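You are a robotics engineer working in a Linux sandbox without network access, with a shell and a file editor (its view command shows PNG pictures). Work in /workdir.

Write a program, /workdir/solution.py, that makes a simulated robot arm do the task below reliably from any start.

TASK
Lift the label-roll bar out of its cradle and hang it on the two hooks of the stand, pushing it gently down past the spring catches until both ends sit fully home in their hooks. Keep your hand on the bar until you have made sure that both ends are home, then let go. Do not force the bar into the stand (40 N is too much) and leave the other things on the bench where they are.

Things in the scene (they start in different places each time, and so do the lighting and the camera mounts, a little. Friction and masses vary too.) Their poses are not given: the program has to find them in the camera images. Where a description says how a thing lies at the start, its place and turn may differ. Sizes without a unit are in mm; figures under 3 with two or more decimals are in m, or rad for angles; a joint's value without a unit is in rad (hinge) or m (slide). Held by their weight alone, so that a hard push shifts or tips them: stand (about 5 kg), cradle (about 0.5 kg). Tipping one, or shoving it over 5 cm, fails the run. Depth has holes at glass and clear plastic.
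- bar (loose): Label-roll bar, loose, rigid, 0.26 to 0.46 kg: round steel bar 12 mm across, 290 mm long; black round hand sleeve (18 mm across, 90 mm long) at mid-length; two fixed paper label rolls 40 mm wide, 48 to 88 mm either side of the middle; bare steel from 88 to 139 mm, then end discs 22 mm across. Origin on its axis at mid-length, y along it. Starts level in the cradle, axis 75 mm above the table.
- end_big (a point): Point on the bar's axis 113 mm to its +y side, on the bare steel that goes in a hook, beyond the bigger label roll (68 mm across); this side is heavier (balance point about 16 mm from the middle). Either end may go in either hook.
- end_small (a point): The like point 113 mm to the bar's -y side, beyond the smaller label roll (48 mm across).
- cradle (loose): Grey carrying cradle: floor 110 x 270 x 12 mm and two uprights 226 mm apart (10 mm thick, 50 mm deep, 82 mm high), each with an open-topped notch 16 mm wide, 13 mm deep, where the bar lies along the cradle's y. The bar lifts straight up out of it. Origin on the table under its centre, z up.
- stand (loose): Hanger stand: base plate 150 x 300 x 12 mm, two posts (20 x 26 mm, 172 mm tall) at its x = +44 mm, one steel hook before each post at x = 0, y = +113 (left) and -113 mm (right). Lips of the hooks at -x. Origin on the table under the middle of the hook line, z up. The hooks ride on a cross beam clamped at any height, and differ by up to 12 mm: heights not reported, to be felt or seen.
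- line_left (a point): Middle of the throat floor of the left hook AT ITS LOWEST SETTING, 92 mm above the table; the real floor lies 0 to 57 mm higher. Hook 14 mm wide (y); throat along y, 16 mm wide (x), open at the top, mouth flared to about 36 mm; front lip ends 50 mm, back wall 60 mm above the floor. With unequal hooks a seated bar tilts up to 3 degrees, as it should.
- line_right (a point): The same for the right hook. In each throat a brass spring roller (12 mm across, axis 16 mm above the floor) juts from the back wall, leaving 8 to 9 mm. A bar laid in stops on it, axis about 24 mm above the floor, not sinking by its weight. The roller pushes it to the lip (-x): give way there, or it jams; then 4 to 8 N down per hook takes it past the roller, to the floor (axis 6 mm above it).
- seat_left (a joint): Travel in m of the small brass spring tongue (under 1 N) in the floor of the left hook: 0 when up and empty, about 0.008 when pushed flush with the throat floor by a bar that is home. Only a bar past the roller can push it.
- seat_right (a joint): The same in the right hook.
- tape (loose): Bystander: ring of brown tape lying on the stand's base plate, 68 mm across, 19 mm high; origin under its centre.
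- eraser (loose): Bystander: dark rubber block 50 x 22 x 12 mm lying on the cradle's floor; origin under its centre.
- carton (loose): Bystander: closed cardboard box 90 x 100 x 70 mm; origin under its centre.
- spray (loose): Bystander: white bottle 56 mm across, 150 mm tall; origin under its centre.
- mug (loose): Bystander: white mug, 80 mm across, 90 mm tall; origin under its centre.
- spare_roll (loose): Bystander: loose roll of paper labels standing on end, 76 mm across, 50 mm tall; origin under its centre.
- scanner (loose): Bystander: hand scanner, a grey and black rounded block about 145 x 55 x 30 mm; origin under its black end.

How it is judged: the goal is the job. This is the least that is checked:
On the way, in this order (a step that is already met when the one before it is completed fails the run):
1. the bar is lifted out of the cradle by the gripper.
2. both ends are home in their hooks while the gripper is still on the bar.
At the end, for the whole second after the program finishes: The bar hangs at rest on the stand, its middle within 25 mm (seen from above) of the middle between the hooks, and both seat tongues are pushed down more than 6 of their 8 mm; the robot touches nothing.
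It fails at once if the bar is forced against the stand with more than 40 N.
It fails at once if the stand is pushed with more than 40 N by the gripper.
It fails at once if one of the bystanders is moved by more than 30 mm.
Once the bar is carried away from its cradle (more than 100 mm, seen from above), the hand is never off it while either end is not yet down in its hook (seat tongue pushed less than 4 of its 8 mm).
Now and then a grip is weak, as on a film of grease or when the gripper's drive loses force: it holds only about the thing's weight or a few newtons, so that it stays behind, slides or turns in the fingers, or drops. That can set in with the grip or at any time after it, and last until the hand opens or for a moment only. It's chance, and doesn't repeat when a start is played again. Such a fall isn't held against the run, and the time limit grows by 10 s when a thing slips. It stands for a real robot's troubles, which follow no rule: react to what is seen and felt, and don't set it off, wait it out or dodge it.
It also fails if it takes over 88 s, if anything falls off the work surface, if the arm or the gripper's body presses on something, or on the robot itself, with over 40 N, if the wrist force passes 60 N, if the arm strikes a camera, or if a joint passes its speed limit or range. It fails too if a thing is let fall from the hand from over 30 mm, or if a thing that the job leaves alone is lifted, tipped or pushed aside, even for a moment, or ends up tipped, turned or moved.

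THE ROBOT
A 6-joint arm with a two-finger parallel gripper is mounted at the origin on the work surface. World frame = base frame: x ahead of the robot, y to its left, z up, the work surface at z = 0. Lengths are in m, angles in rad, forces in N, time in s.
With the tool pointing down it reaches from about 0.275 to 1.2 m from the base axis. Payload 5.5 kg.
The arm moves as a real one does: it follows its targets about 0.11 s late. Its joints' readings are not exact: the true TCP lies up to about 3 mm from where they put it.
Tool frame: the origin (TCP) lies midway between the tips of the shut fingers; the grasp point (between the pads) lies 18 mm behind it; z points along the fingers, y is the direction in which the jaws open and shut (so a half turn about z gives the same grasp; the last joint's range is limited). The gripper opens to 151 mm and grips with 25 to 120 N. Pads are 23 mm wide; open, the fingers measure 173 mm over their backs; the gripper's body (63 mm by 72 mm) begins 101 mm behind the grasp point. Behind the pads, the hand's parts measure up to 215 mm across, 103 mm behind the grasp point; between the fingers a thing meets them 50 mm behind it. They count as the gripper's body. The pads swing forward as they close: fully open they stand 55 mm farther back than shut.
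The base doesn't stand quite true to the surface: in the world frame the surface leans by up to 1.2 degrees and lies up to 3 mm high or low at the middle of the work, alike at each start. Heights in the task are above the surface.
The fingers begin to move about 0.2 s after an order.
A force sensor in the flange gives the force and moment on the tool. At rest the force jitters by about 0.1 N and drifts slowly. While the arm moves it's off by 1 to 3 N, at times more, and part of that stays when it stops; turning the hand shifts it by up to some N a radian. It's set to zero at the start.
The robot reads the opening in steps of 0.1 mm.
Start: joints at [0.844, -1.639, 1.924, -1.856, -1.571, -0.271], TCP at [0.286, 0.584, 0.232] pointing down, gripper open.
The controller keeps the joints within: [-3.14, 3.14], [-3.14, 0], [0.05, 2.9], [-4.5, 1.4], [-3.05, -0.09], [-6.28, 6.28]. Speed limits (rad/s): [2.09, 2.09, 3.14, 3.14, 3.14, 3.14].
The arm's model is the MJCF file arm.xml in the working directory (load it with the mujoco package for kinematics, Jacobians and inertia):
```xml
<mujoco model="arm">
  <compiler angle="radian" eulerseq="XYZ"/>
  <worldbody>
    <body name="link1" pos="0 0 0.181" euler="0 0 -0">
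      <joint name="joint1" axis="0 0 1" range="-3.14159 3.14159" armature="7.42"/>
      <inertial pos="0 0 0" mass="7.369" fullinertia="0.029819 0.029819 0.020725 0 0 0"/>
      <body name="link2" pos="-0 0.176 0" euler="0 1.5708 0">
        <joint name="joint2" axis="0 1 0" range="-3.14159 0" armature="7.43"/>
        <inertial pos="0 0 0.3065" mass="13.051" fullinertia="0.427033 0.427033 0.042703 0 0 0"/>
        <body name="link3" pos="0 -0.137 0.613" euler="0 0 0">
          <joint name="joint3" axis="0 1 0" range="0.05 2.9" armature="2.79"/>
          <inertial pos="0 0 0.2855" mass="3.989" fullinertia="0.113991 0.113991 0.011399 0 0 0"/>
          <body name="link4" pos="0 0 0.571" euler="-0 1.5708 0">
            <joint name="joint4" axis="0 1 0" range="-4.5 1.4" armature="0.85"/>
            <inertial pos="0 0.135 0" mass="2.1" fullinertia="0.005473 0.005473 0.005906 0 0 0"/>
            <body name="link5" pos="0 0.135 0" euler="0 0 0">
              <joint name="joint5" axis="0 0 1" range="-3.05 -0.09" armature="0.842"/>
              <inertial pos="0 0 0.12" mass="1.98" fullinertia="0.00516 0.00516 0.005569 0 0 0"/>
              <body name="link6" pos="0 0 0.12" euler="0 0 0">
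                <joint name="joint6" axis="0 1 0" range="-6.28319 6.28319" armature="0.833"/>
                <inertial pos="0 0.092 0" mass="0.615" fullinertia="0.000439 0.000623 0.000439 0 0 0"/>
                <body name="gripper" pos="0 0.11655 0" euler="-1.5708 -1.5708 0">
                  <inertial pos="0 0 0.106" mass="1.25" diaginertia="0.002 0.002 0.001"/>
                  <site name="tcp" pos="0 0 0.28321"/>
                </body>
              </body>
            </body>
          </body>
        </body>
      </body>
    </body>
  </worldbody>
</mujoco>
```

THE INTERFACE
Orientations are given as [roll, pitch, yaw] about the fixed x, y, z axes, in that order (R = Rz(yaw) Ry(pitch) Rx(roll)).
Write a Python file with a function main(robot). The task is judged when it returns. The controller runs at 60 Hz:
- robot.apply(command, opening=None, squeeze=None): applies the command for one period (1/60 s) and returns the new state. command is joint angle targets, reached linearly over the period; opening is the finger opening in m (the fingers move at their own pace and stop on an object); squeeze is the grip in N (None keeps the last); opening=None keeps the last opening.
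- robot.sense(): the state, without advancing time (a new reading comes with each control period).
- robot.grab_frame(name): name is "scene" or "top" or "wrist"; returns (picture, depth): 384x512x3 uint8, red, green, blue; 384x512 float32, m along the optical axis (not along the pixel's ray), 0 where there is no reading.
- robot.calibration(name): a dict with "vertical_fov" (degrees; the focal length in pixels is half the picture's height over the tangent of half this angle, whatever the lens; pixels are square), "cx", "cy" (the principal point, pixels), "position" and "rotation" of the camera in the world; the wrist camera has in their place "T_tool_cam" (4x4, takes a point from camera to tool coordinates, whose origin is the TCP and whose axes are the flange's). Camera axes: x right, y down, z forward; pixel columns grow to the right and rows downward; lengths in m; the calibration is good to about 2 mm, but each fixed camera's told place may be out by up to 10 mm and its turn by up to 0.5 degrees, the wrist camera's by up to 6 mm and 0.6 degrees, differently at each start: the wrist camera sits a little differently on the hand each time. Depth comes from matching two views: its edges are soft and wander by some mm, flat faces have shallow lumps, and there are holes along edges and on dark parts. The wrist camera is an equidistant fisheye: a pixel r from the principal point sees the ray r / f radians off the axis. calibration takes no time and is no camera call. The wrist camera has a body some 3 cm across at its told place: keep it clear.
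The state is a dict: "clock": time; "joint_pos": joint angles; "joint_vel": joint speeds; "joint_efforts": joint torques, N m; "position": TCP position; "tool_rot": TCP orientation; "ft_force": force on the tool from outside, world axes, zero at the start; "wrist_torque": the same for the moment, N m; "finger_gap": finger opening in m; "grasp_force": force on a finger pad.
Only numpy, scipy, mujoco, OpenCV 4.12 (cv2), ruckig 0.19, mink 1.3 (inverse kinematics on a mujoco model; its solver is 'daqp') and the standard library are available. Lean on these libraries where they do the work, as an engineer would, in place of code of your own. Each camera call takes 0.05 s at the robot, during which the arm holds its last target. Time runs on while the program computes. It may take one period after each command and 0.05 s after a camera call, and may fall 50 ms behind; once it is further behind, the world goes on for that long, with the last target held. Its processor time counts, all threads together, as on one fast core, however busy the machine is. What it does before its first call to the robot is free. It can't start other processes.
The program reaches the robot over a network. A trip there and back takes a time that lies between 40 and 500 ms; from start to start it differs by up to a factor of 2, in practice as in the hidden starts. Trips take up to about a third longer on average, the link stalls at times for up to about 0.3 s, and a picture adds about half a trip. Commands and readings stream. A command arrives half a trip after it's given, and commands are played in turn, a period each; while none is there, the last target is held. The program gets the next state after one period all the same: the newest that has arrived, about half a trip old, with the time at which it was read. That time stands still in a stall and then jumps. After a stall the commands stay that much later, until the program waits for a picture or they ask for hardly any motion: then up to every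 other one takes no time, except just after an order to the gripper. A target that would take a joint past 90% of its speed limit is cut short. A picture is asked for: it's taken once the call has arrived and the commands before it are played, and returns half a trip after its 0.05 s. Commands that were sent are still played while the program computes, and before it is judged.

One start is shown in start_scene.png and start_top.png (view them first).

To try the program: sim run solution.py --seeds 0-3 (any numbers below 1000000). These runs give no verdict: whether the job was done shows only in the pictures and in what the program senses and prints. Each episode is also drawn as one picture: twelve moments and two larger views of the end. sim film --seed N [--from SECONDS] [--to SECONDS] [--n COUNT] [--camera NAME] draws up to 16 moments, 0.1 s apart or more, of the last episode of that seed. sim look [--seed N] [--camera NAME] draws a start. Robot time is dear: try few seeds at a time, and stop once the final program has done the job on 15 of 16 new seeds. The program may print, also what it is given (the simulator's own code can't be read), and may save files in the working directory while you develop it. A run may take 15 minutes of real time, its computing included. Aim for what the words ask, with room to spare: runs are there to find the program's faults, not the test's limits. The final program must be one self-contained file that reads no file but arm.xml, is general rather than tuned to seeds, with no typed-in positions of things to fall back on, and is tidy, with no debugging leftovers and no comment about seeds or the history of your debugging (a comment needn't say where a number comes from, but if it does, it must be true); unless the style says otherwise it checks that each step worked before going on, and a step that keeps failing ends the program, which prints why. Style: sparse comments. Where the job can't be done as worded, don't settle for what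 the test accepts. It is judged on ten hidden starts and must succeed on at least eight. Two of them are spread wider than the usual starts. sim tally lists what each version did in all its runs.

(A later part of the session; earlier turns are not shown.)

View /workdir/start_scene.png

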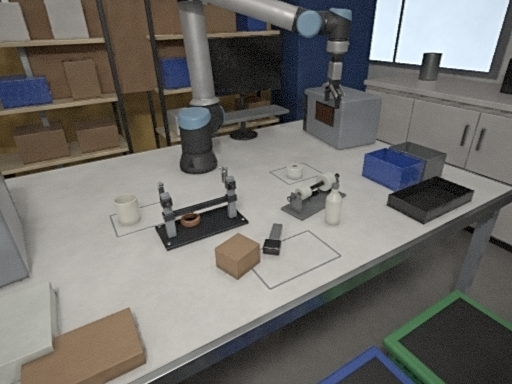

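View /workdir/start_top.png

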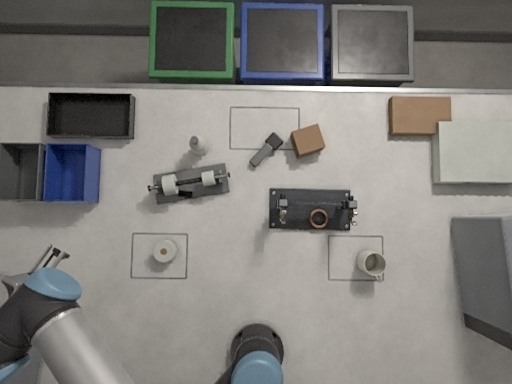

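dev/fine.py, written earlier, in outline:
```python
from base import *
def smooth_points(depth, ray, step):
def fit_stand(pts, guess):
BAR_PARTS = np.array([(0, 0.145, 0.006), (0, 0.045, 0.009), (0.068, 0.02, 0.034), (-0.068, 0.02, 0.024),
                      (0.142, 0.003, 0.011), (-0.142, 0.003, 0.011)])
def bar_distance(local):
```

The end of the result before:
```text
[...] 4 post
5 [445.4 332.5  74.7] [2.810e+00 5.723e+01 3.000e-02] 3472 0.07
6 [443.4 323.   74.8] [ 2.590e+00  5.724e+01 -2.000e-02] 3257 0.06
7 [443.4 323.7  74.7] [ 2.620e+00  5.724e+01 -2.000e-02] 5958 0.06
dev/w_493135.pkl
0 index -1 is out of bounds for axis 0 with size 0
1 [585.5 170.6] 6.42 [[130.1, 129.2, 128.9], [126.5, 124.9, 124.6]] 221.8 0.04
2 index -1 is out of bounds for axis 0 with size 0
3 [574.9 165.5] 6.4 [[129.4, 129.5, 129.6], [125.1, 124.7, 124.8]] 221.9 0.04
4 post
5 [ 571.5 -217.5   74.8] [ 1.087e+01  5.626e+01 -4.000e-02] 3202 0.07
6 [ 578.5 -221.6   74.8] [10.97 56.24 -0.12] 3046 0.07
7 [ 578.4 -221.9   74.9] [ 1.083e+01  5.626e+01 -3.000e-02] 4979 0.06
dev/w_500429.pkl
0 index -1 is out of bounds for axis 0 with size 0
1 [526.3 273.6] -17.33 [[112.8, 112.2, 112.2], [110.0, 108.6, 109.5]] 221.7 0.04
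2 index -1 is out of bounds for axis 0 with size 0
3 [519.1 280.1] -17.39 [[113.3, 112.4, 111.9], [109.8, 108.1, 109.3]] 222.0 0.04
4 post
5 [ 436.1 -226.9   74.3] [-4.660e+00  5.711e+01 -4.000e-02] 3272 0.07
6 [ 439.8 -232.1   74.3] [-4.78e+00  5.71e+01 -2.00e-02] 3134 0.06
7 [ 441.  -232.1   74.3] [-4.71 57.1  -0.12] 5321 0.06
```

```bash
cd /workdir; cat > solution.py <<'E'
"""Lift the label-roll bar out of its cradle and press it home in the hooks of the stand."""
import cv2
import mujoco
import numpy as np
from scipy.optimize import least_squares
from scipy.spatial import cKDTree
from scipy.spatial.transform import Rotation

cv2.setNumThreads(1)
inv, norm = np.linalg.inv, np.linalg.norm

DT = 1 / 60
OPEN, SQUEEZE = 0.05, 100
PAD_DEPTH = 0.018
BALANCE = 0.016
HOOK_Y = 0.113
HOME = 0.006
TRAVEL_Z = 0.26
CELL = 0.005
AREA = np.array([[0.1, -0.65], [1.05, 0.65]])

# Cylinders along the bar: centre, half length, radius.
BAR_PARTS = np.array([(0, 0.145, 0.006), (0, 0.045, 0.009), (0.068, 0.02, 0.034), (-0.068, 0.02, 0.024),
                      (0.142, 0.003, 0.011), (-0.142, 0.003, 0.011)])
# Patches seen from above: x, y, half x, half y, lowest, highest, weight.
STAND_PLAN = [(0.044, HOOK_Y, 0.010, 0.013, 0.13, 0.23, 1), (0.044, -HOOK_Y, 0.010, 0.013, 0.13, 0.23, 1),
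              (0, HOOK_Y, 0.018, 0.007, 0.09, 0.23, 1), (0, -HOOK_Y, 0.018, 0.007, 0.09, 0.23, 1),
              (-0.02, 0, 0.025, 0.09, 0.006, 0.04, 1), (0.075, 0, 0.012, 0.09, 0.006, 0.04, 0.5)]
CRADLE_PLAN = [(0, 0.068, 0.03, 0.018, 0.06, 0.125, 1), (0, -0.068, 0.02, 0.018, 0.06, 0.125, 1),
               (0, 0, 0.006, 0.14, 0.06, 0.125, 1),
               (0.035, 0, 0.016, 0.035, 0.006, 0.04, 0.5), (-0.035, 0, 0.016, 0.035, 0.006, 0.04, 0.5)]


class Failure(Exception):
    """The job cannot go on."""


class Dropped(Exception):
    """The bar is not in the hand."""


def pose(p=(0, 0, 0), rpy=(0, 0, 0)):
    T = np.eye(4)
    T[:3, :3] = Rotation.from_euler("xyz", rpy).as_matrix()
    T[:3, 3] = p
    return T


def angles(T):
    """Roll, pitch and yaw, continuous around a hand that points down."""
    roll, pitch, yaw = Rotation.from_matrix(T[:3, :3]).as_euler("xyz")
    return np.array([roll % (2 * np.pi), pitch, (yaw + np.pi / 2) % (2 * np.pi) - np.pi / 2])


def to_world(T, pts):
    return pts @ T[:3, :3].T + T[:3, 3]


def to_local(T, pts):
    return (pts - T[:3, 3]) @ T[:3, :3]


def at_height(T, z):
    return pose((0, 0, z - T[2, 3])) @ T


HALF_TURN = pose(rpy=(0, 0, np.pi))


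class Arm:
    def __init__(self, robot):
        self.model = mujoco.MjModel.from_xml_path("arm.xml")
        self.data = mujoco.MjData(self.model)
        self.robot = robot
        self.state = robot.sense()
        self.q = np.array(self.state["joint_pos"])
        self.target = self.fk(self.q)

    @property
    def tool(self):
        return pose(self.state["position"], self.state["tool_rot"])

    @property
    def wrench(self):
        return np.r_[self.state["ft_force"], self.state["wrist_torque"]]

    def fk(self, q):
        self.data.qpos[:] = q
        mujoco.mj_kinematics(self.model, self.data)
        T = np.eye(4)
        T[:3, :3] = self.data.site_xmat[0].reshape(3, 3)
        T[:3, 3] = self.data.site_xpos[0]
        return T

    def ik(self, T):
        q, J = self.q.copy(), np.zeros((6, 6))
        low, high = self.model.jnt_range.T
        for _ in range(10):
            now = self.fk(q)
            error = np.r_[T[:3, 3] - now[:3, 3], Rotation.from_matrix(T[:3, :3] @ now[:3, :3].T).as_rotvec()]
            if np.abs(error).max() < 1e-6:
                return q
            mujoco.mj_comPos(self.model, self.data)
            mujoco.mj_jacSite(self.model, self.data, J[:3], J[3:], 0)
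            q = np.clip(q + np.linalg.solve(J.T @ J + 1e-6 * np.eye(6), J.T @ error), low + 0.02, high - 0.02)
        raise Failure(f"{T[:3, 3].round(3)} is out of the arm's reach")

    def step(self, T=None, **grip):
        if T is not None:
            self.q, self.target = self.ik(T), T
        self.state = self.robot.apply(self.q, **grip)

    def wait(self, seconds):
        """Hold still and return the mean wrench."""
        readings = []
        for _ in range(round(seconds / DT)):
            self.step()
            readings.append(self.wrench)
        return np.mean(readings, 0)

    def settle(self):
        for _ in range(90):
            self.step()
            if np.abs(self.state["joint_pos"] - self.q).max() < 3e-4:
                break

    def move(self, goal, speed=0.28, watch=None):
        start = np.r_[self.target[:3, 3], angles(self.target)]
        change = np.r_[goal[:3, 3], angles(goal)] - start
        way, turn = norm(change[:3]), norm(change[3:])
        swing = abs(np.arctan2(goal[1, 3], goal[0, 3]) - np.arctan2(start[1], start[0]))
        seconds = max(way / speed, (turn + swing) / 1.3, swing / 0.7, (4 * way) ** 0.5, (1.2 * turn) ** 0.5, 0.1)
        for t in np.linspace(0, 1, round(seconds / DT) + 1)[1:]:
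            now = start + change * t ** 3 * (10 - 15 * t + 6 * t * t)
            self.step(pose(now[:3], now[3:]))
            if watch:
                watch()

    def grip(self, opening):
        self.step(opening=opening, squeeze=SQUEEZE)
        self.wait(0.5)
        gap, since = self.state["finger_gap"], self.state["clock"]
        for _ in range(180):
            self.step()
            if abs(self.state["finger_gap"] - gap) > 0.0003:
                gap, since = self.state["finger_gap"], self.state["clock"]
            arrived = abs(gap - opening) < 0.002 or (opening < gap and self.state["grasp_force"] > 0.5)
            if arrived and self.state["clock"] - since > 0.2:
                break


def pixel_rays(cal, fisheye):
    f = 192 / np.tan(np.radians(cal["vertical_fov"]) / 2)
    v, u = np.mgrid[:384, :512]
    x, y = (u - cal["cx"]) / f, (v - cal["cy"]) / f
    if fisheye:
        r = np.maximum(np.hypot(x, y), 1e-9)
        x, y = x * np.tan(r) / r, y * np.tan(r) / r
    return np.dstack([x, y, np.ones_like(x)])


class Camera:
    def __init__(self, robot, name):
        cal = robot.calibration(name)
        self.robot, self.name = robot, name
        self.rays = pixel_rays(cal, fisheye=name == "wrist")
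        self.mount = np.array(cal["T_tool_cam"]) if name == "wrist" else pose(cal["position"], cal["rotation"])

    def points(self, max_step=0.012):
        """Depth points in the frame that carries the camera, without the soft edges."""
        depth = self.robot.grab_frame(self.name)[1]
        step = cv2.dilate(depth, None) - cv2.erode(np.where(depth > 0, depth, np.float32(9)), None)
        keep = (depth > 0) & (step < max_step)
        return to_world(self.mount, self.rays[keep] * depth[keep, None])


def fit_table(pts):
    pts = pts[np.abs(pts[:, 2]) < 0.04][::7]
    A, keep = np.c_[pts[:, :2], np.ones(len(pts))], np.ones(len(pts), bool)
    for band in (0.012, 0.008, 0.005, 0.004, 0.004):
        plane = np.linalg.lstsq(A[keep], pts[keep, 2], rcond=None)[0]
        keep = np.abs(A @ plane - pts[:, 2]) < band
    return pose((0, 0, plane[2]), (np.arctan(plane[1]), -np.arctan(plane[0]), 0))


def match_plan(pts, plan, name):
    shape = np.round((AREA[1] - AREA[0]) / CELL).astype(int)
    cell = np.round((pts[:, :2] - AREA[0]) / CELL).astype(int)
    inside = ((cell >= 0) & (cell < shape)).all(1)
    layers = {}
    for low, high in {patch[4:6] for patch in plan}:
        layers[low, high] = np.zeros(shape, np.float32)
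        layers[low, high][tuple(cell[inside & (pts[:, 2] > low) & (pts[:, 2] < high)].T)] = 1
    gx, gy = np.mgrid[-30:31, -30:31] * CELL
    best, found = 0.65 * sum(patch[6] for patch in plan), None
    for yaw in np.radians(np.arange(-180, 180, 5)):
        x, y = gx * np.cos(yaw) + gy * np.sin(yaw), gy * np.cos(yaw) - gx * np.sin(yaw)
        kernels = dict.fromkeys(layers, 0)
        for px, py, hx, hy, low, high, weight in plan:
            patch = (np.abs(x - px) <= hx) & (np.abs(y - py) <= hy)
            kernels[low, high] += patch * weight / patch.sum()
        score = sum(cv2.filter2D(layers[k], -1, kernels[k], borderType=cv2.BORDER_CONSTANT) for k in layers)
        at = np.unravel_index(score.argmax(), score.shape)
        if score[at] > best:
            best, found = score[at], pose((*(AREA[0] + CELL * np.array(at)), 0), (0, 0, yaw))
    if found is None:
        raise Failure(f"the {name} is not to be seen")
    return found


def fit_stand(pts, guess):
    """The stand's pose from its post tops, and the two throat floors from the tips of the hooks."""
    table = fit_table(pts[norm(pts[:, :2] - guess[:2, 3], axis=1) < 0.3])
    guess = table @ pose((*guess[:2, 3], 0), (0, 0, angles(guess)[2]))
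    local, posts, floors = to_local(guess, pts), [], []
    for y in (HOOK_Y, -HOOK_Y):
        top = local[(np.abs(local - (0.044, y, 0.172)) < (0.05, 0.05, 0.002)).all(1), :2]
        if len(top) < 60:
            raise Failure("a post of the stand is not to be seen")
        at = top[(np.abs(top[:, None] - top) < (0.010, 0.013)).all(2).sum(1).argmax()]
        for _ in range(3):
            at = top[(np.abs(top - at) < (0.016, 0.019)).all(1)].mean(0)
        posts.append(at)
    dx, dy = posts[0] - posts[1]
    stand = guess @ pose((*np.mean(posts, 0), 0), (0, 0, np.arctan2(-dx, dy))) @ pose((-0.044, 0, 0))
    local = to_local(stand, pts)
    for y in (HOOK_Y, -HOOK_Y):
        tips = [local[(np.abs(local - (x, y, 0.175)) < (0.004, 0.007, 0.05)).all(1), 2] - rise
                for x, rise in ((-0.019, 0.052), (0.015, 0.061))]
        tips = [np.percentile(z, 85) for z in tips if len(z) > 5]
        if not tips or np.ptp(tips) > 0.005:
            raise Failure("the height of a hook cannot be made out")
        floors.append(np.mean(tips))
    return stand, np.array(floors)


def bar_distance(local):
    radial = np.hypot(local[:, 0], local[:, 2])[:, None] - BAR_PARTS[:, 2]
    axial = np.abs(local[:, 1, None] - BAR_PARTS[:, 0]) - BAR_PARTS[:, 1]
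    return (np.hypot(radial.clip(0), axial.clip(0)) + np.maximum(radial, axial).clip(None, 0)).min(1)


def fit_bar(pts, bar, bands=(0.02, 0.008, 0.004)):
    """Refine a pose of the bar; also count the points that lie on it."""
    def shift(v):
        return pose(v[:3], (v[3], 0, v[4]))

    pts = pts[(np.abs(to_local(bar, pts)) < (0.08, 0.2, 0.08)).all(1)]
    for band in bands:
        local = to_local(bar, pts)
        local = local[np.abs(bar_distance(local)) < band]
        if len(local) < 30:
            return bar, 0
        local = local[::len(local) // 1200 + 1]
        bar = bar @ shift(least_squares(lambda v: bar_distance(to_local(shift(v), local)), np.zeros(5), loss="cauchy",
                                        f_scale=band / 4, x_scale=[1, 1, 1, 10, 10], max_nfev=20).x)
    return bar, np.count_nonzero(np.abs(bar_distance(to_local(bar, pts))) < bands[-1] / 2)


#JOB
E
cp solution.py dev/head.py
cat >> solution.py <<'E'
class Job:
    def __init__(self, robot):
        self.arm = Arm(robot)
        self.top, self.wrist = Camera(robot, "top"), Camera(robot, "wrist")

    def run(self):
        arm=self.arm
        arm.step(opening=OPEN)
        pts=self.top.points(np.inf)
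        pts=pts[((pts[:,:2]>AREA[0])&(pts[:,:2]<AREA[1])).all(1)]
        table=fit_table(pts); L=to_local(table,pts)
        S=table@match_plan(L,STAND_PLAN,'stand'); B=table@match_plan(L,CRADLE_PLAN,'cradle')@pose((0,0,.075))
        arm.move(at_height(arm.target,TRAVEL_Z))
        views=[]
        for turn in (0,np.pi):
            arm.move(pose((*S[:2,3],TRAVEL_Z),(np.pi,0,angles(S)[2]+turn))@pose((-.06,0,0))); arm.settle()
            views.append(fit_stand(to_world(arm.tool,self.wrist.points()),S))
        (a,fa),(b,fb)=views
        S=(a+b)/2; S[:3,:3]=Rotation.from_matrix(S[:3,:3]).as_matrix(); fl=(fa+fb)/2
        print(fa,fb,(a-b)[:3,3])
        self.wrist.mount=inv(arm.tool)@S@inv(b)@arm.tool@self.wrist.mount
        if B[1,1]<0: B=B@HALF_TURN
        arm.move(pose((*B[:2,3],TRAVEL_Z),(np.pi,0,angles(B)[2]+np.pi/2))@pose((-.04,0,0))); arm.settle()
        pts=to_world(arm.tool,self.wrist.points())
        B,n=max((fit_bar(pts,g) for g in (B,B@HALF_TURN)),key=lambda r:r[1]); print(B,n)
        G=B@pose((0,BALANCE,-PAD_DEPTH),(np.pi,0,np.pi/2))
        arm.move(G@pose((0,0,-.06))); arm.move(G,.08); arm.settle()
        def held(g):
            p=self.wrist.points(); H,n=fit_bar(p[abs(p[:,0])>.022],g,(.008,.004)); print('held',arm.state['clock'],(H[:3,3]*1e3).round(1),np.degrees(H[:3,1]).round(2),n); return H
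        H=held(inv(G)@B)
        w=arm.wait(.2); arm.grip(0); print('grip',(arm.wait(.2)-w).round(2),arm.state['finger_gap'],arm.state['grasp_force'])
        arm.move(pose((0,0,.03))@G,.05); arm.settle(); print('lift',(arm.wait(.2)-w).round(2)); H=held(H)
        def place(v): return S@pose(v[:3],(v[3],0,v[4]))@inv(H)
        v=np.array([-.001,0,fl.mean()+.075,(fl[0]-fl[1])/.226,0])
        arm.move(at_height(G,TRAVEL_Z)); arm.move(at_height(place(v),TRAVEL_Z)); arm.move(place(v)); arm.settle(); H=held(H)
        v[2]=fl.mean()+.055; arm.move(place(v)); arm.settle(); arm.wait(.2); w0=arm.wait(.3)
        for i in range(1500):
            w=arm.wrench-w0; T=arm.tool; bar=inv(S)@T@H
            F=S[:3,:3].T@w[:3]; M=S[:3,:3].T@w[3:]
            h=bar[2,3]-fl.mean()
            if i%15==0: print(round(arm.state['clock'],2),'cmd',(np.r_[v[:2],v[2]-fl.mean(),v[3:]*.113]*1e3).round(2),'meas',(np.r_[bar[:2,3],h]*1e3).round(2),F.round(1),M.round(2))
            vmax=.01 if v[2]-fl.mean()>.03 else .002
            v[2]-=np.clip((22-F[2])*2e-4,-.003,vmax) *DT if v[2]-fl.mean()<.03 or F[2]>4 else vmax*DT
            v[0]+=F[0]*4e-5*DT; v[4]+=M[2]*4e-5/.113**2*DT
            arm.step(place(v))
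            if F[2]>21: break
        H2=held(H); print(to_world(inv(S)@arm.tool@H2,np.array([[0,.113,0],[0,-.113,0]]))-np.c_[[0,0],[0,0],fl])
        v[2]+=.0005; arm.move(place(v)); arm.grip(OPEN); H2=held(H);print(to_world(inv(S)@arm.tool@H2,np.array([[0,.113,0],[0,-.113,0]]))-np.c_[[0,0],[0,0],fl]); arm.move(at_height(arm.target,TRAVEL_Z))

def main(robot):
    Job(robot).run()
E
cat > dev/wrap.py <<'E'

import pickle as _p
np.set_printoptions(suppress=True, linewidth=200)
_main = main
class _Rec:
    def __init__(s, r): s.r=r; s.log=[]; s.fr=[]
    def sense(s): return s.r.sense()
    def calibration(s,n): return s.r.calibration(n)
    def apply(s,q,**k):
        st=s.r.apply(q,**k); s.log.append((np.array(q),k,st)); return st
    def grab_frame(s,n):
        f=s.r.grab_frame(n); s.fr.append((n,len(s.log),f)); return f
def main(robot):
    r=_Rec(robot)
    try: _main(r)
    finally:
        cal={n:robot.calibration(n) for n in ('top','wrist','scene')}
        name='/workdir/dev/log_%d.pkl'%int(abs(cal['top']['position'][0])*1e6); print(name)
        _p.dump((r.log,r.fr,cal),open(name,'wb'))
E
cat solution.py dev/wrap.py > dev/run.py; sim run dev/run.py --seeds 1
```

```text
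seed 1: ran (42.76 s, 0.86 s of it while the program computed)
  peaks (forces smoothed over 0.04 s; joint_speed as a share of its limit): {'wrist_N': 19.18, 'joint_speed': 0.76}
  printed:
    [0.13705431 0.13262474] [0.13696708 0.13311268] [-0.00965699  0.01020427 -0.00037776]
    [[ 0.99909002  0.04130303  0.01063948  0.4496893 ]
     [-0.04134343  0.99913849  0.00360568  0.32694213]
     [-0.01048139 -0.00404227  0.9999369   0.07973473]
     [ 0.          0.          0.          1.        ]] 3240
    held 12.0167 [-15.3  -0.8 -17.7] [57.3   0.23 -0.14] 8578
    grip [-0.42 -1.01 12.64 -0.38  0.09 -0.01] 0.010614 104.18954819440842
    lift [-0.49  0.72 -5.07 -0.01 -0.01  0.01]
    held 15.7417 [-15.4  -0.4 -16.4] [57.3  -0.09 -0.09] 8275
    held 20.8083 [-15.3  -0.6 -16.4] [57.3   0.11 -0.1 ] 8257
    23.29 cmd [-1.    0.   55.    2.07  0.  ] meas [-1.27  0.21 54.57] [ 0.1 -0.  -0. ] [ 0. -0. -0.]
    23.55 cmd [-1.    0.   52.5   2.07  0.  ] meas [-1.24  0.18 54.16] [0.  0.2 0.2] [ 0. -0.  0.]
    23.8 cmd [-1.    0.   50.    2.07 -0.  ] meas [-1.27  0.21 51.71] [ 0.1 -0.4 -0.5] [-0.02  0.01  0.  ]
    24.03 cmd [-1.    0.   47.5   2.07 -0.  ] meas [-1.27  0.21 49.44] [ 0.2 -0.1 -0.7] [-0.02 -0.   -0.01]
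    24.3 cmd [-1.    0.   45.    2.07  0.  ] meas [-1.27  0.21 46.79] [-0.3 -0.2 -0. ] [-0.    0.    0.01]
    24.52 cmd [-1.01  0.   42.5   2.07  0.  ] meas [-1.28  0.21 44.54] [ 0.   0.1 -0.9] [-0.   -0.    0.01]
    24.8 cmd [-1.01  0.   40.    2.07  0.  ] meas [-1.28  0.21 41.79] [-0.4  0.2 -0.4] [-0.01  0.01  0.01]
    25.06 cmd [-1.01  0.   37.5   2.07  0.  ] meas [-1.29  0.22 39.24] [-0.1 -0.1 -0.7] [-0.02  0.01  0.  ]
    25.3 cmd [-1.01  0.   35.    2.07  0.  ] meas [-1.28  0.21 36.88] [0.1 0.2 0. ] [ 0. -0. -0.]
    25.56 cmd [-1.01  0.   32.5   2.07  0.  ] meas [-1.28  0.21 34.29] [-0.  -0.2 -0.8] [-0.02  0.   -0.  ]
    25.8 cmd [-1.01  0.   30.    2.07  0.  ] meas [-1.29  0.21 31.88] [ 0.1  0.1 -0.3] [-0.   -0.01 -0.  ]
    26.05 cmd [-1.01  0.   29.5   2.07  0.  ] meas [-1.31  0.23 29.59] [ 0.5 -0.6 -0.6] [-0.01  0.   -0.01]
    26.3 cmd [-1.    0.   29.    2.07  0.  ] meas [-1.28  0.21 29.02] [ 0.  -0.6 -0.6] [-0.01  0.01  0.  ]
    26.55 cmd [-1.    0.   28.5   2.07 -0.  ] meas [-1.28  0.21 28.51] [-0.1 -0.8 -0.8] [-0.02  0.   -0.  ]
    26.8 cmd [-1.    0.   28.    2.07 -0.  ] meas [-1.28  0.22 28.01] [-0.3 -0.9 -0.4] [-0.01  0.   -0.  ]
    27.05 cmd [-1.01  0.   27.5   2.07 -0.  ] meas [-1.29  0.22 27.65] [-0.2 -0.5 -0.5] [-0.02  0.    0.01]
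    27.3 cmd [-1.01  0.   27.    2.07 -0.  ] meas [-1.29  0.22 27.  ] [-0.1 -0.6 -1.1] [-0.02  0.    0.  ]
    27.55 cmd [-1.01  0.   26.5   2.07 -0.  ] meas [-1.29  0.21 26.5 ] [-0.3 -0.7 -1. ] [-0.02  0.01  0.01]
    27.8 cmd [-1.01  0.   26.    2.07 -0.  ] meas [-1.29  0.22 26.  ] [-0.3 -0.3 -0.9] [-0.    0.01  0.  ]
    28.05 cmd [-1.02  0.   25.5   2.07  0.  ] meas [-1.29  0.22 25.51] [ 0.2 -0.2 -0.6] [-0.01  0.    0.  ]
    28.3 cmd [-1.01  0.   25.    2.07 -0.  ] meas [-1.29  0.22 25.01] [ 0.4 -0.2 -0.8] [-0.02  0.   -0.01]
    28.55 cmd [-1.01  0.   24.5   2.07 -0.  ] meas [-1.29  0.21 24.53] [-0.1 -0.8 -0.7] [-0.02  0.02 -0.01]
    28.79 cmd [-1.02  0.   24.    2.07 -0.  ] meas [-1.37  0.21 24.04] [-1.8 -0.1  1.3] [ 0.12  0.82 -0.01]
    29.05 cmd [-1.05  0.   23.5   2.07 -0.  ] meas [-1.5   0.19 23.61] [-4.5  1.1  4.5] [ 0.49  1.94 -0.02]
    29.3 cmd [-1.11  0.   23.    2.07 -0.  ] meas [-1.5   0.15 23.3 ] [-6.4  2.4  7.6] [0.88 2.53 0.  ]
    29.54 cmd [-1.17  0.   22.5   2.07 -0.  ] meas [-1.53  0.16 22.85] [-5.7  2.4  7.9] [ 0.9   2.35 -0.  ]
    29.79 cmd [-1.22  0.   22.    2.07 -0.01] meas [-1.55  0.15 22.35] [-5.6  2.3  7.5] [0.8  2.18 0.  ]
    30.04 cmd [-1.28  0.   21.5   2.07 -0.01] meas [-1.57  0.14 21.89] [-5.2  2.1  7.5] [ 0.75  2.02 -0.01]
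    30.3 cmd [-1.33  0.   21.    2.07 -0.01] meas [-1.59  0.12 21.37] [-4.9  2.4  7.2] [ 0.62  1.86 -0.  ]
    30.55 cmd [-1.38  0.   20.5   2.07 -0.01] meas [-1.61  0.1  20.89] [-4.3  2.8  7.1] [ 0.51  1.7  -0.02]
    30.8 cmd [-1.42  0.   20.    2.07 -0.01] meas [-1.63  0.08 20.4 ] [-3.8  2.5  6.7] [ 0.46  1.51 -0.03]
    31.05 cmd [-1.45  0.   19.5   2.07 -0.01] meas [-1.64  0.08 19.88] [-3.4  2.1  5.8] [ 0.42  1.31 -0.02]
    31.3 cmd [-1.49  0.   19.    2.07 -0.01] meas [-1.66  0.09 19.39] [-3.   1.5  5.7] [ 0.37  1.14 -0.01]
    31.56 cmd [-1.51  0.   18.5   2.07 -0.01] meas [-1.67  0.09 18.86] [-2.6  1.2  5.4] [ 0.34  0.96 -0.01]
    31.79 cmd [-1.54  0.   18.    2.07 -0.01] meas [-1.69  0.09 18.37] [-2.8  1.2  4.8] [ 0.31  0.8  -0.  ]
    32.04 cmd [-1.57  0.   17.5   2.07 -0.02] meas [-1.7   0.1  17.87] [-2.1  1.2  4.3] [ 0.27  0.64 -0.03]
    32.3 cmd [-1.59  0.   17.    2.07 -0.02] meas [-1.71  0.1  17.33] [-2.   0.8  3.7] [ 0.22  0.48 -0.03]
    32.55 cmd [-1.61  0.   16.5   2.07 -0.02] meas [-1.73  0.11 16.79] [-1.9  0.8  3.4] [ 0.17  0.32 -0.03]
    32.8 cmd [-1.62  0.   16.    2.07 -0.02] meas [-1.74  0.11 16.27] [-1.4  0.7  3. ] [ 0.13  0.17 -0.02]
    33.05 cmd [-1.64  0.   15.5   2.07 -0.03] meas [-1.75  0.11 15.77] [-0.9  0.2  2.7] [ 0.08  0.05 -0.03]
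    33.29 cmd [-1.64  0.   15.    2.07 -0.03] meas [-1.76  0.12 15.25] [-0.7 -0.   2.1] [ 0.03 -0.08 -0.03]
    33.54 cmd [-1.65  0.   14.5   2.07 -0.03] meas [-1.77  0.12 14.72] [-0.6  0.2  1.4] [-0.03 -0.19 -0.03]
    33.8 cmd [-1.65  0.   14.    2.07 -0.04] meas [-1.78  0.13 14.18] [ 0.1 -0.4  0.7] [-0.06 -0.29 -0.03]
    34.05 cmd [-1.65  0.   13.5   2.07 -0.04] meas [-1.78  0.13 13.68] [ 0.1 -0.6  0.7] [-0.03 -0.26 -0.04]
    34.3 cmd [-1.65  0.   13.    2.07 -0.04] meas [-1.79  0.14 13.15] [ 0.2 -0.7  0.3] [-0.11 -0.38 -0.05]
    34.55 cmd [-1.65  0.   12.5   2.07 -0.05] meas [-1.79  0.14 12.66] [ 0.4 -0.7  0. ] [-0.14 -0.46 -0.04]
    34.8 cmd [-1.64  0.   12.    2.07 -0.05] meas [-1.79  0.15 12.1 ] [ 1.2 -1.4 -0.8] [-0.21 -0.58 -0.05]
    35.05 cmd [-1.63  0.   11.5   2.07 -0.05] meas [-1.8   0.16 11.56] [ 1.2 -1.4 -1.4] [-0.24 -0.68 -0.05]
    35.29 cmd [-1.61  0.   11.    2.07 -0.06] meas [-1.8   0.18 11.04] [ 1.4 -1.1 -2.1] [-0.3  -0.77 -0.04]
    35.55 cmd [-1.6   0.   10.5   2.07 -0.06] meas [-1.8   0.2  10.48] [ 1.4 -1.5 -2.7] [-0.31 -0.87 -0.03]
    35.8 cmd [-1.58  0.   10.    2.07 -0.07] meas [-1.8   0.22  9.94] [ 1.7 -1.3 -3. ] [-0.29 -0.98 -0.04]
    36.03 cmd [-1.56  0.    9.5   2.07 -0.07] meas [-1.79  0.23  9.45] [ 1.8 -1.4 -3.1] [-0.33 -0.98 -0.04]
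    36.3 cmd [-1.55  0.    9.    2.07 -0.07] meas [-1.79  0.23  8.92] [ 1.5 -1.1 -3.6] [-0.42 -1.03 -0.04]
    36.55 cmd [-1.53  0.    8.5   2.07 -0.08] meas [-1.74  0.22  8.48] [ 1.1 -0.7 -1.9] [-0.15 -0.75 -0.05]
    36.79 cmd [-1.52  0.    8.    2.07 -0.08] meas [-1.66  0.2   8.15] [ 0.3 -0.3  0.5] [ 0.13 -0.39 -0.04]
    37.03 cmd [-1.52  0.    7.5   2.07 -0.08] meas [-1.64  0.15  7.74] [ 0.3 -0.7  1.3] [ 0.08 -0.28 -0.02]
    37.29 cmd [-1.52  0.    7.    2.07 -0.09] meas [-1.64  0.15  7.19] [ 0.3 -0.3  1.2] [ 0.08 -0.28 -0.02]
    37.55 cmd [-1.51  0.    6.5   2.07 -0.09] meas [-1.64  0.15  6.69] [ 0.5 -0.2  1. ] [ 0.07 -0.27 -0.03]
    37.8 cmd [-1.51  0.    6.    2.07 -0.09] meas [-1.63  0.15  6.2 ] [0.6 0.  1. ] [ 0.06 -0.25 -0.02]
    38.04 cmd [-1.51  0.    5.5   2.07 -0.09] meas [-1.56  0.06  5.91] [-1.2  0.5  4.8] [0.27 0.27 0.01]
    38.3 cmd [-1.52  0.    5.    2.07 -0.09] meas [-1.32 -0.15  5.78] [-1.3  0.7  9.5] [0.42 0.54 0.02]
    38.54 cmd [-1.54  0.    4.52  2.07 -0.09] meas [-1.1  -0.32  5.67] [-1.6  1.  14.3] [0.66 0.81 0.02]
    38.8 cmd [-1.56  0.    4.25  2.07 -0.09] meas [-0.88 -0.49  5.58] [-2.3  1.5 18.9] [0.86 1.05 0.01]
    38.92 cmd [-1.58  0.    4.13  2.07 -0.08] meas [-0.81 -0.55  5.56] [-2.8  1.9 19.9] [0.96 1.11 0.01]
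    held 39.2 [-15.3  -0.5 -16.4] [57.3   0.01 -0.21] 8266
    [[-0.00085634  0.11239196  0.005611  ]
     [-0.00061855 -0.11356806  0.00550871]]
    held 40.375 [-15.5  -0.3 -17.7] [57.3   0.12 -0.11] 8480
    [[-0.00117825  0.11277765  0.00593579]
     [-0.00141883 -0.11318361  0.00590036]]
    /workdir/dev/log_478121.pkl
seed 1 drawn, picture: /workdir/pics/film_10_1.png
1 run
```

View /workdir/pics/film_10_1.png

```bash
cd /workdir; cat > dev/t2.py <<'E'
from fine import *
import pickle,glob
np.set_printoptions(suppress=True)
def tips(z,cal,lim):
    P=to_world(cal['T_tool_cam'],smooth_points(z,rays(cal,1),.012)); P=P[(abs(P[:,0])<.025)&(P[:,2]<.015)&(P[:,2]>lim)&(abs(P[:,1])<.1)]
    return [round(np.sort(P[s*P[:,1]>0,2])[-5]*1e3,1) for s in (1,-1)]
for f in sorted(glob.glob('dev/w_*.pkl')):
    d=pickle.load(open(f,'rb')); print(f,np.array([tips(z,d['cal'],-.04) for im,z,T in d['v'][:6]]).tolist())
for f in sorted(glob.glob('dev/cap_*.pkl')):
    im,z,c=pickle.load(open(f,'rb'))['wrist']; print(f,np.array(tips(z,c,-.09)))
log,fr,cal=pickle.load(open('dev/log_478121.pkl','rb'))
for i,(q,k,s) in enumerate(log):
    if k and i>5:
        print(k,[(round(s['clock'],2),round(s['finger_gap']*1e3,1),round(s['grasp_force'])) for q,k,s in log[i:i+70:3]])
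E
python3 dev/t2.py
```

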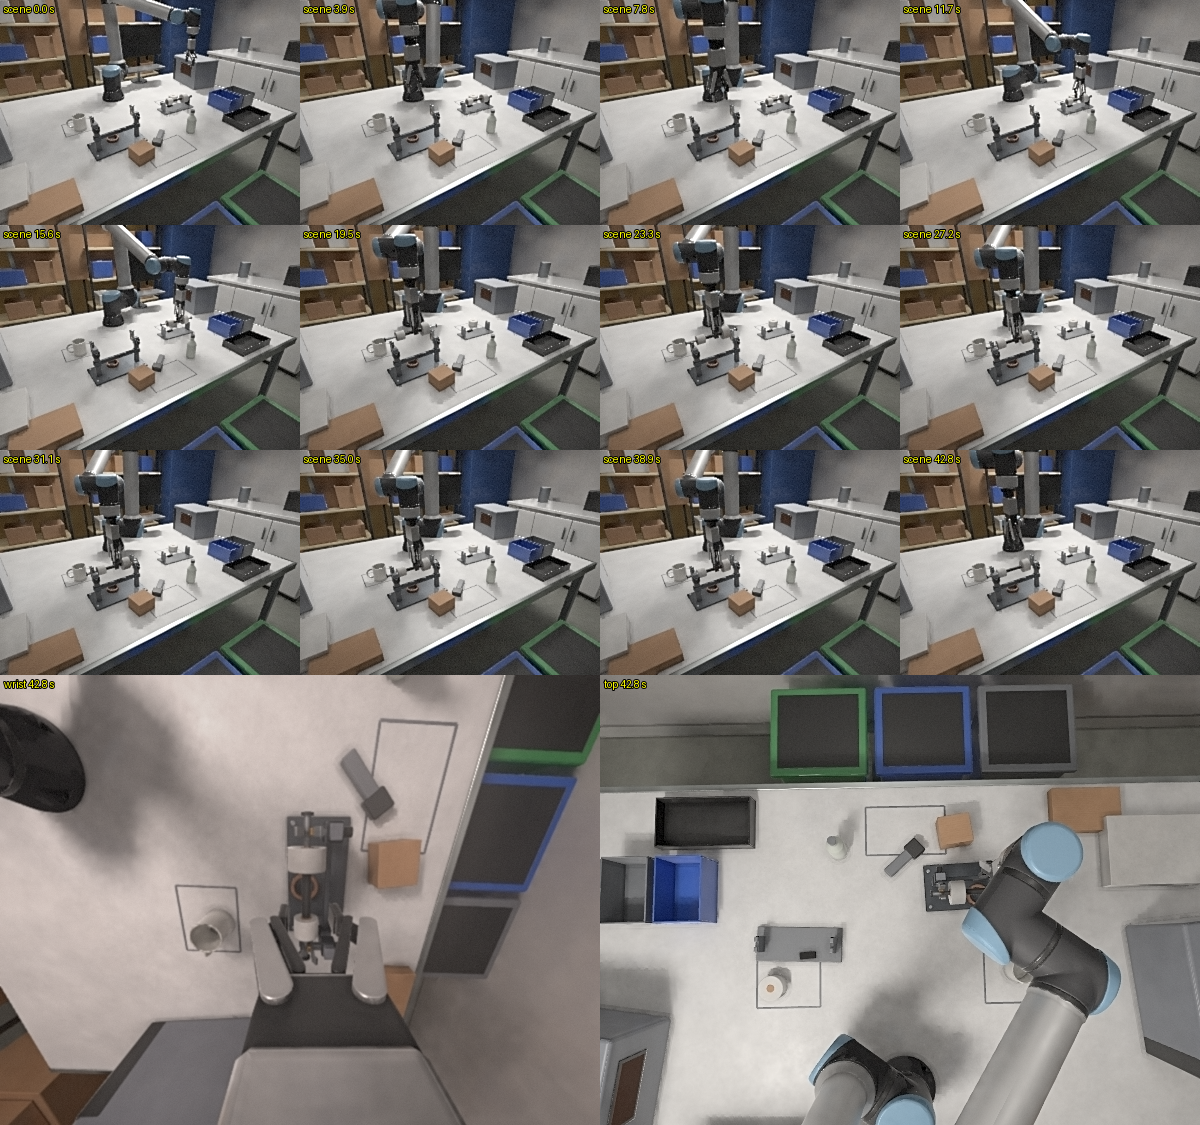

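```text
dev/w_478121.pkl [[-12.9, -13.8], [-13.2, -14.0], [-12.6, -15.0], [-13.7, -11.9], [-13.5, -14.8], [-12.6, -14.0]]
dev/w_493135.pkl [[-11.0, -11.7], [-10.9, -11.9], [-10.2, -10.0], [-11.5, -12.4], [-10.9, -8.9], [-10.8, -12.2]]
dev/w_500429.pkl [[-9.7, -16.2], [-15.9, -16.2], [-9.4, -15.9], [-15.6, -17.1], [-9.1, -17.3], [-14.8, -15.8]]
dev/cap_478121.pkl [-58.2 -59. ]
dev/cap_480010.pkl [-54.1 -55.8]
dev/cap_490074.pkl [-49.6 -49.2]
dev/cap_493135.pkl [-58.2 -59. ]
dev/cap_500429.pkl [-59.4 -58.3]
dev/cap_505700.pkl [-59.9 -62.9]
{'opening': 0, 'squeeze': 100} [(12.43, 50.0, 0), (12.48, 50.0, 0), (12.53, 50.0, 0), (12.59, 50.0, 0), (12.63, 50.0, 0), (12.68, 50.0, 0), (12.74, 49.4, 0), (12.79, 42.3, 0), (12.84, 34.4, 0), (12.88, 29.0, 0), (12.94, 18.4, 2), (12.98, 13.3, 71), (13.04, 10.6, 104), (13.08, 10.6, 104), (13.14, 10.6, 104), (13.19, 10.6, 104), (13.24, 10.6, 104), (13.28, 10.6, 104), (13.34, 10.6, 104), (13.39, 10.6, 104), (13.43, 10.6, 104), (13.49, 10.6, 104), (13.53, 10.6, 104), (13.58, 10.6, 104)]
{'opening': 0.05, 'squeeze': 100} [(39.61, 10.2, 109), (39.65, 10.2, 109), (39.71, 10.2, 109), (39.76, 10.2, 109), (39.81, 10.2, 108), (39.85, 10.2, 108), (39.85, 10.2, 108), (39.95, 17.9, 2), (40.01, 27.2, 0), (40.06, 35.3, 0), (40.12, 44.5, 0), (40.16, 49.5, 0), (40.21, 50.0, 0), (40.25, 50.0, 0), (40.31, 50.0, 0), (40.36, 50.0, 0), (40.62, 50.0, 0), (40.67, 50.0, 0), (40.72, 50.0, 0), (40.77, 50.0, 0), (40.83, 50.0, 0), (40.88, 50.0, 0), (40.92, 50.0, 0), (40.96, 50.0, 0)]
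```

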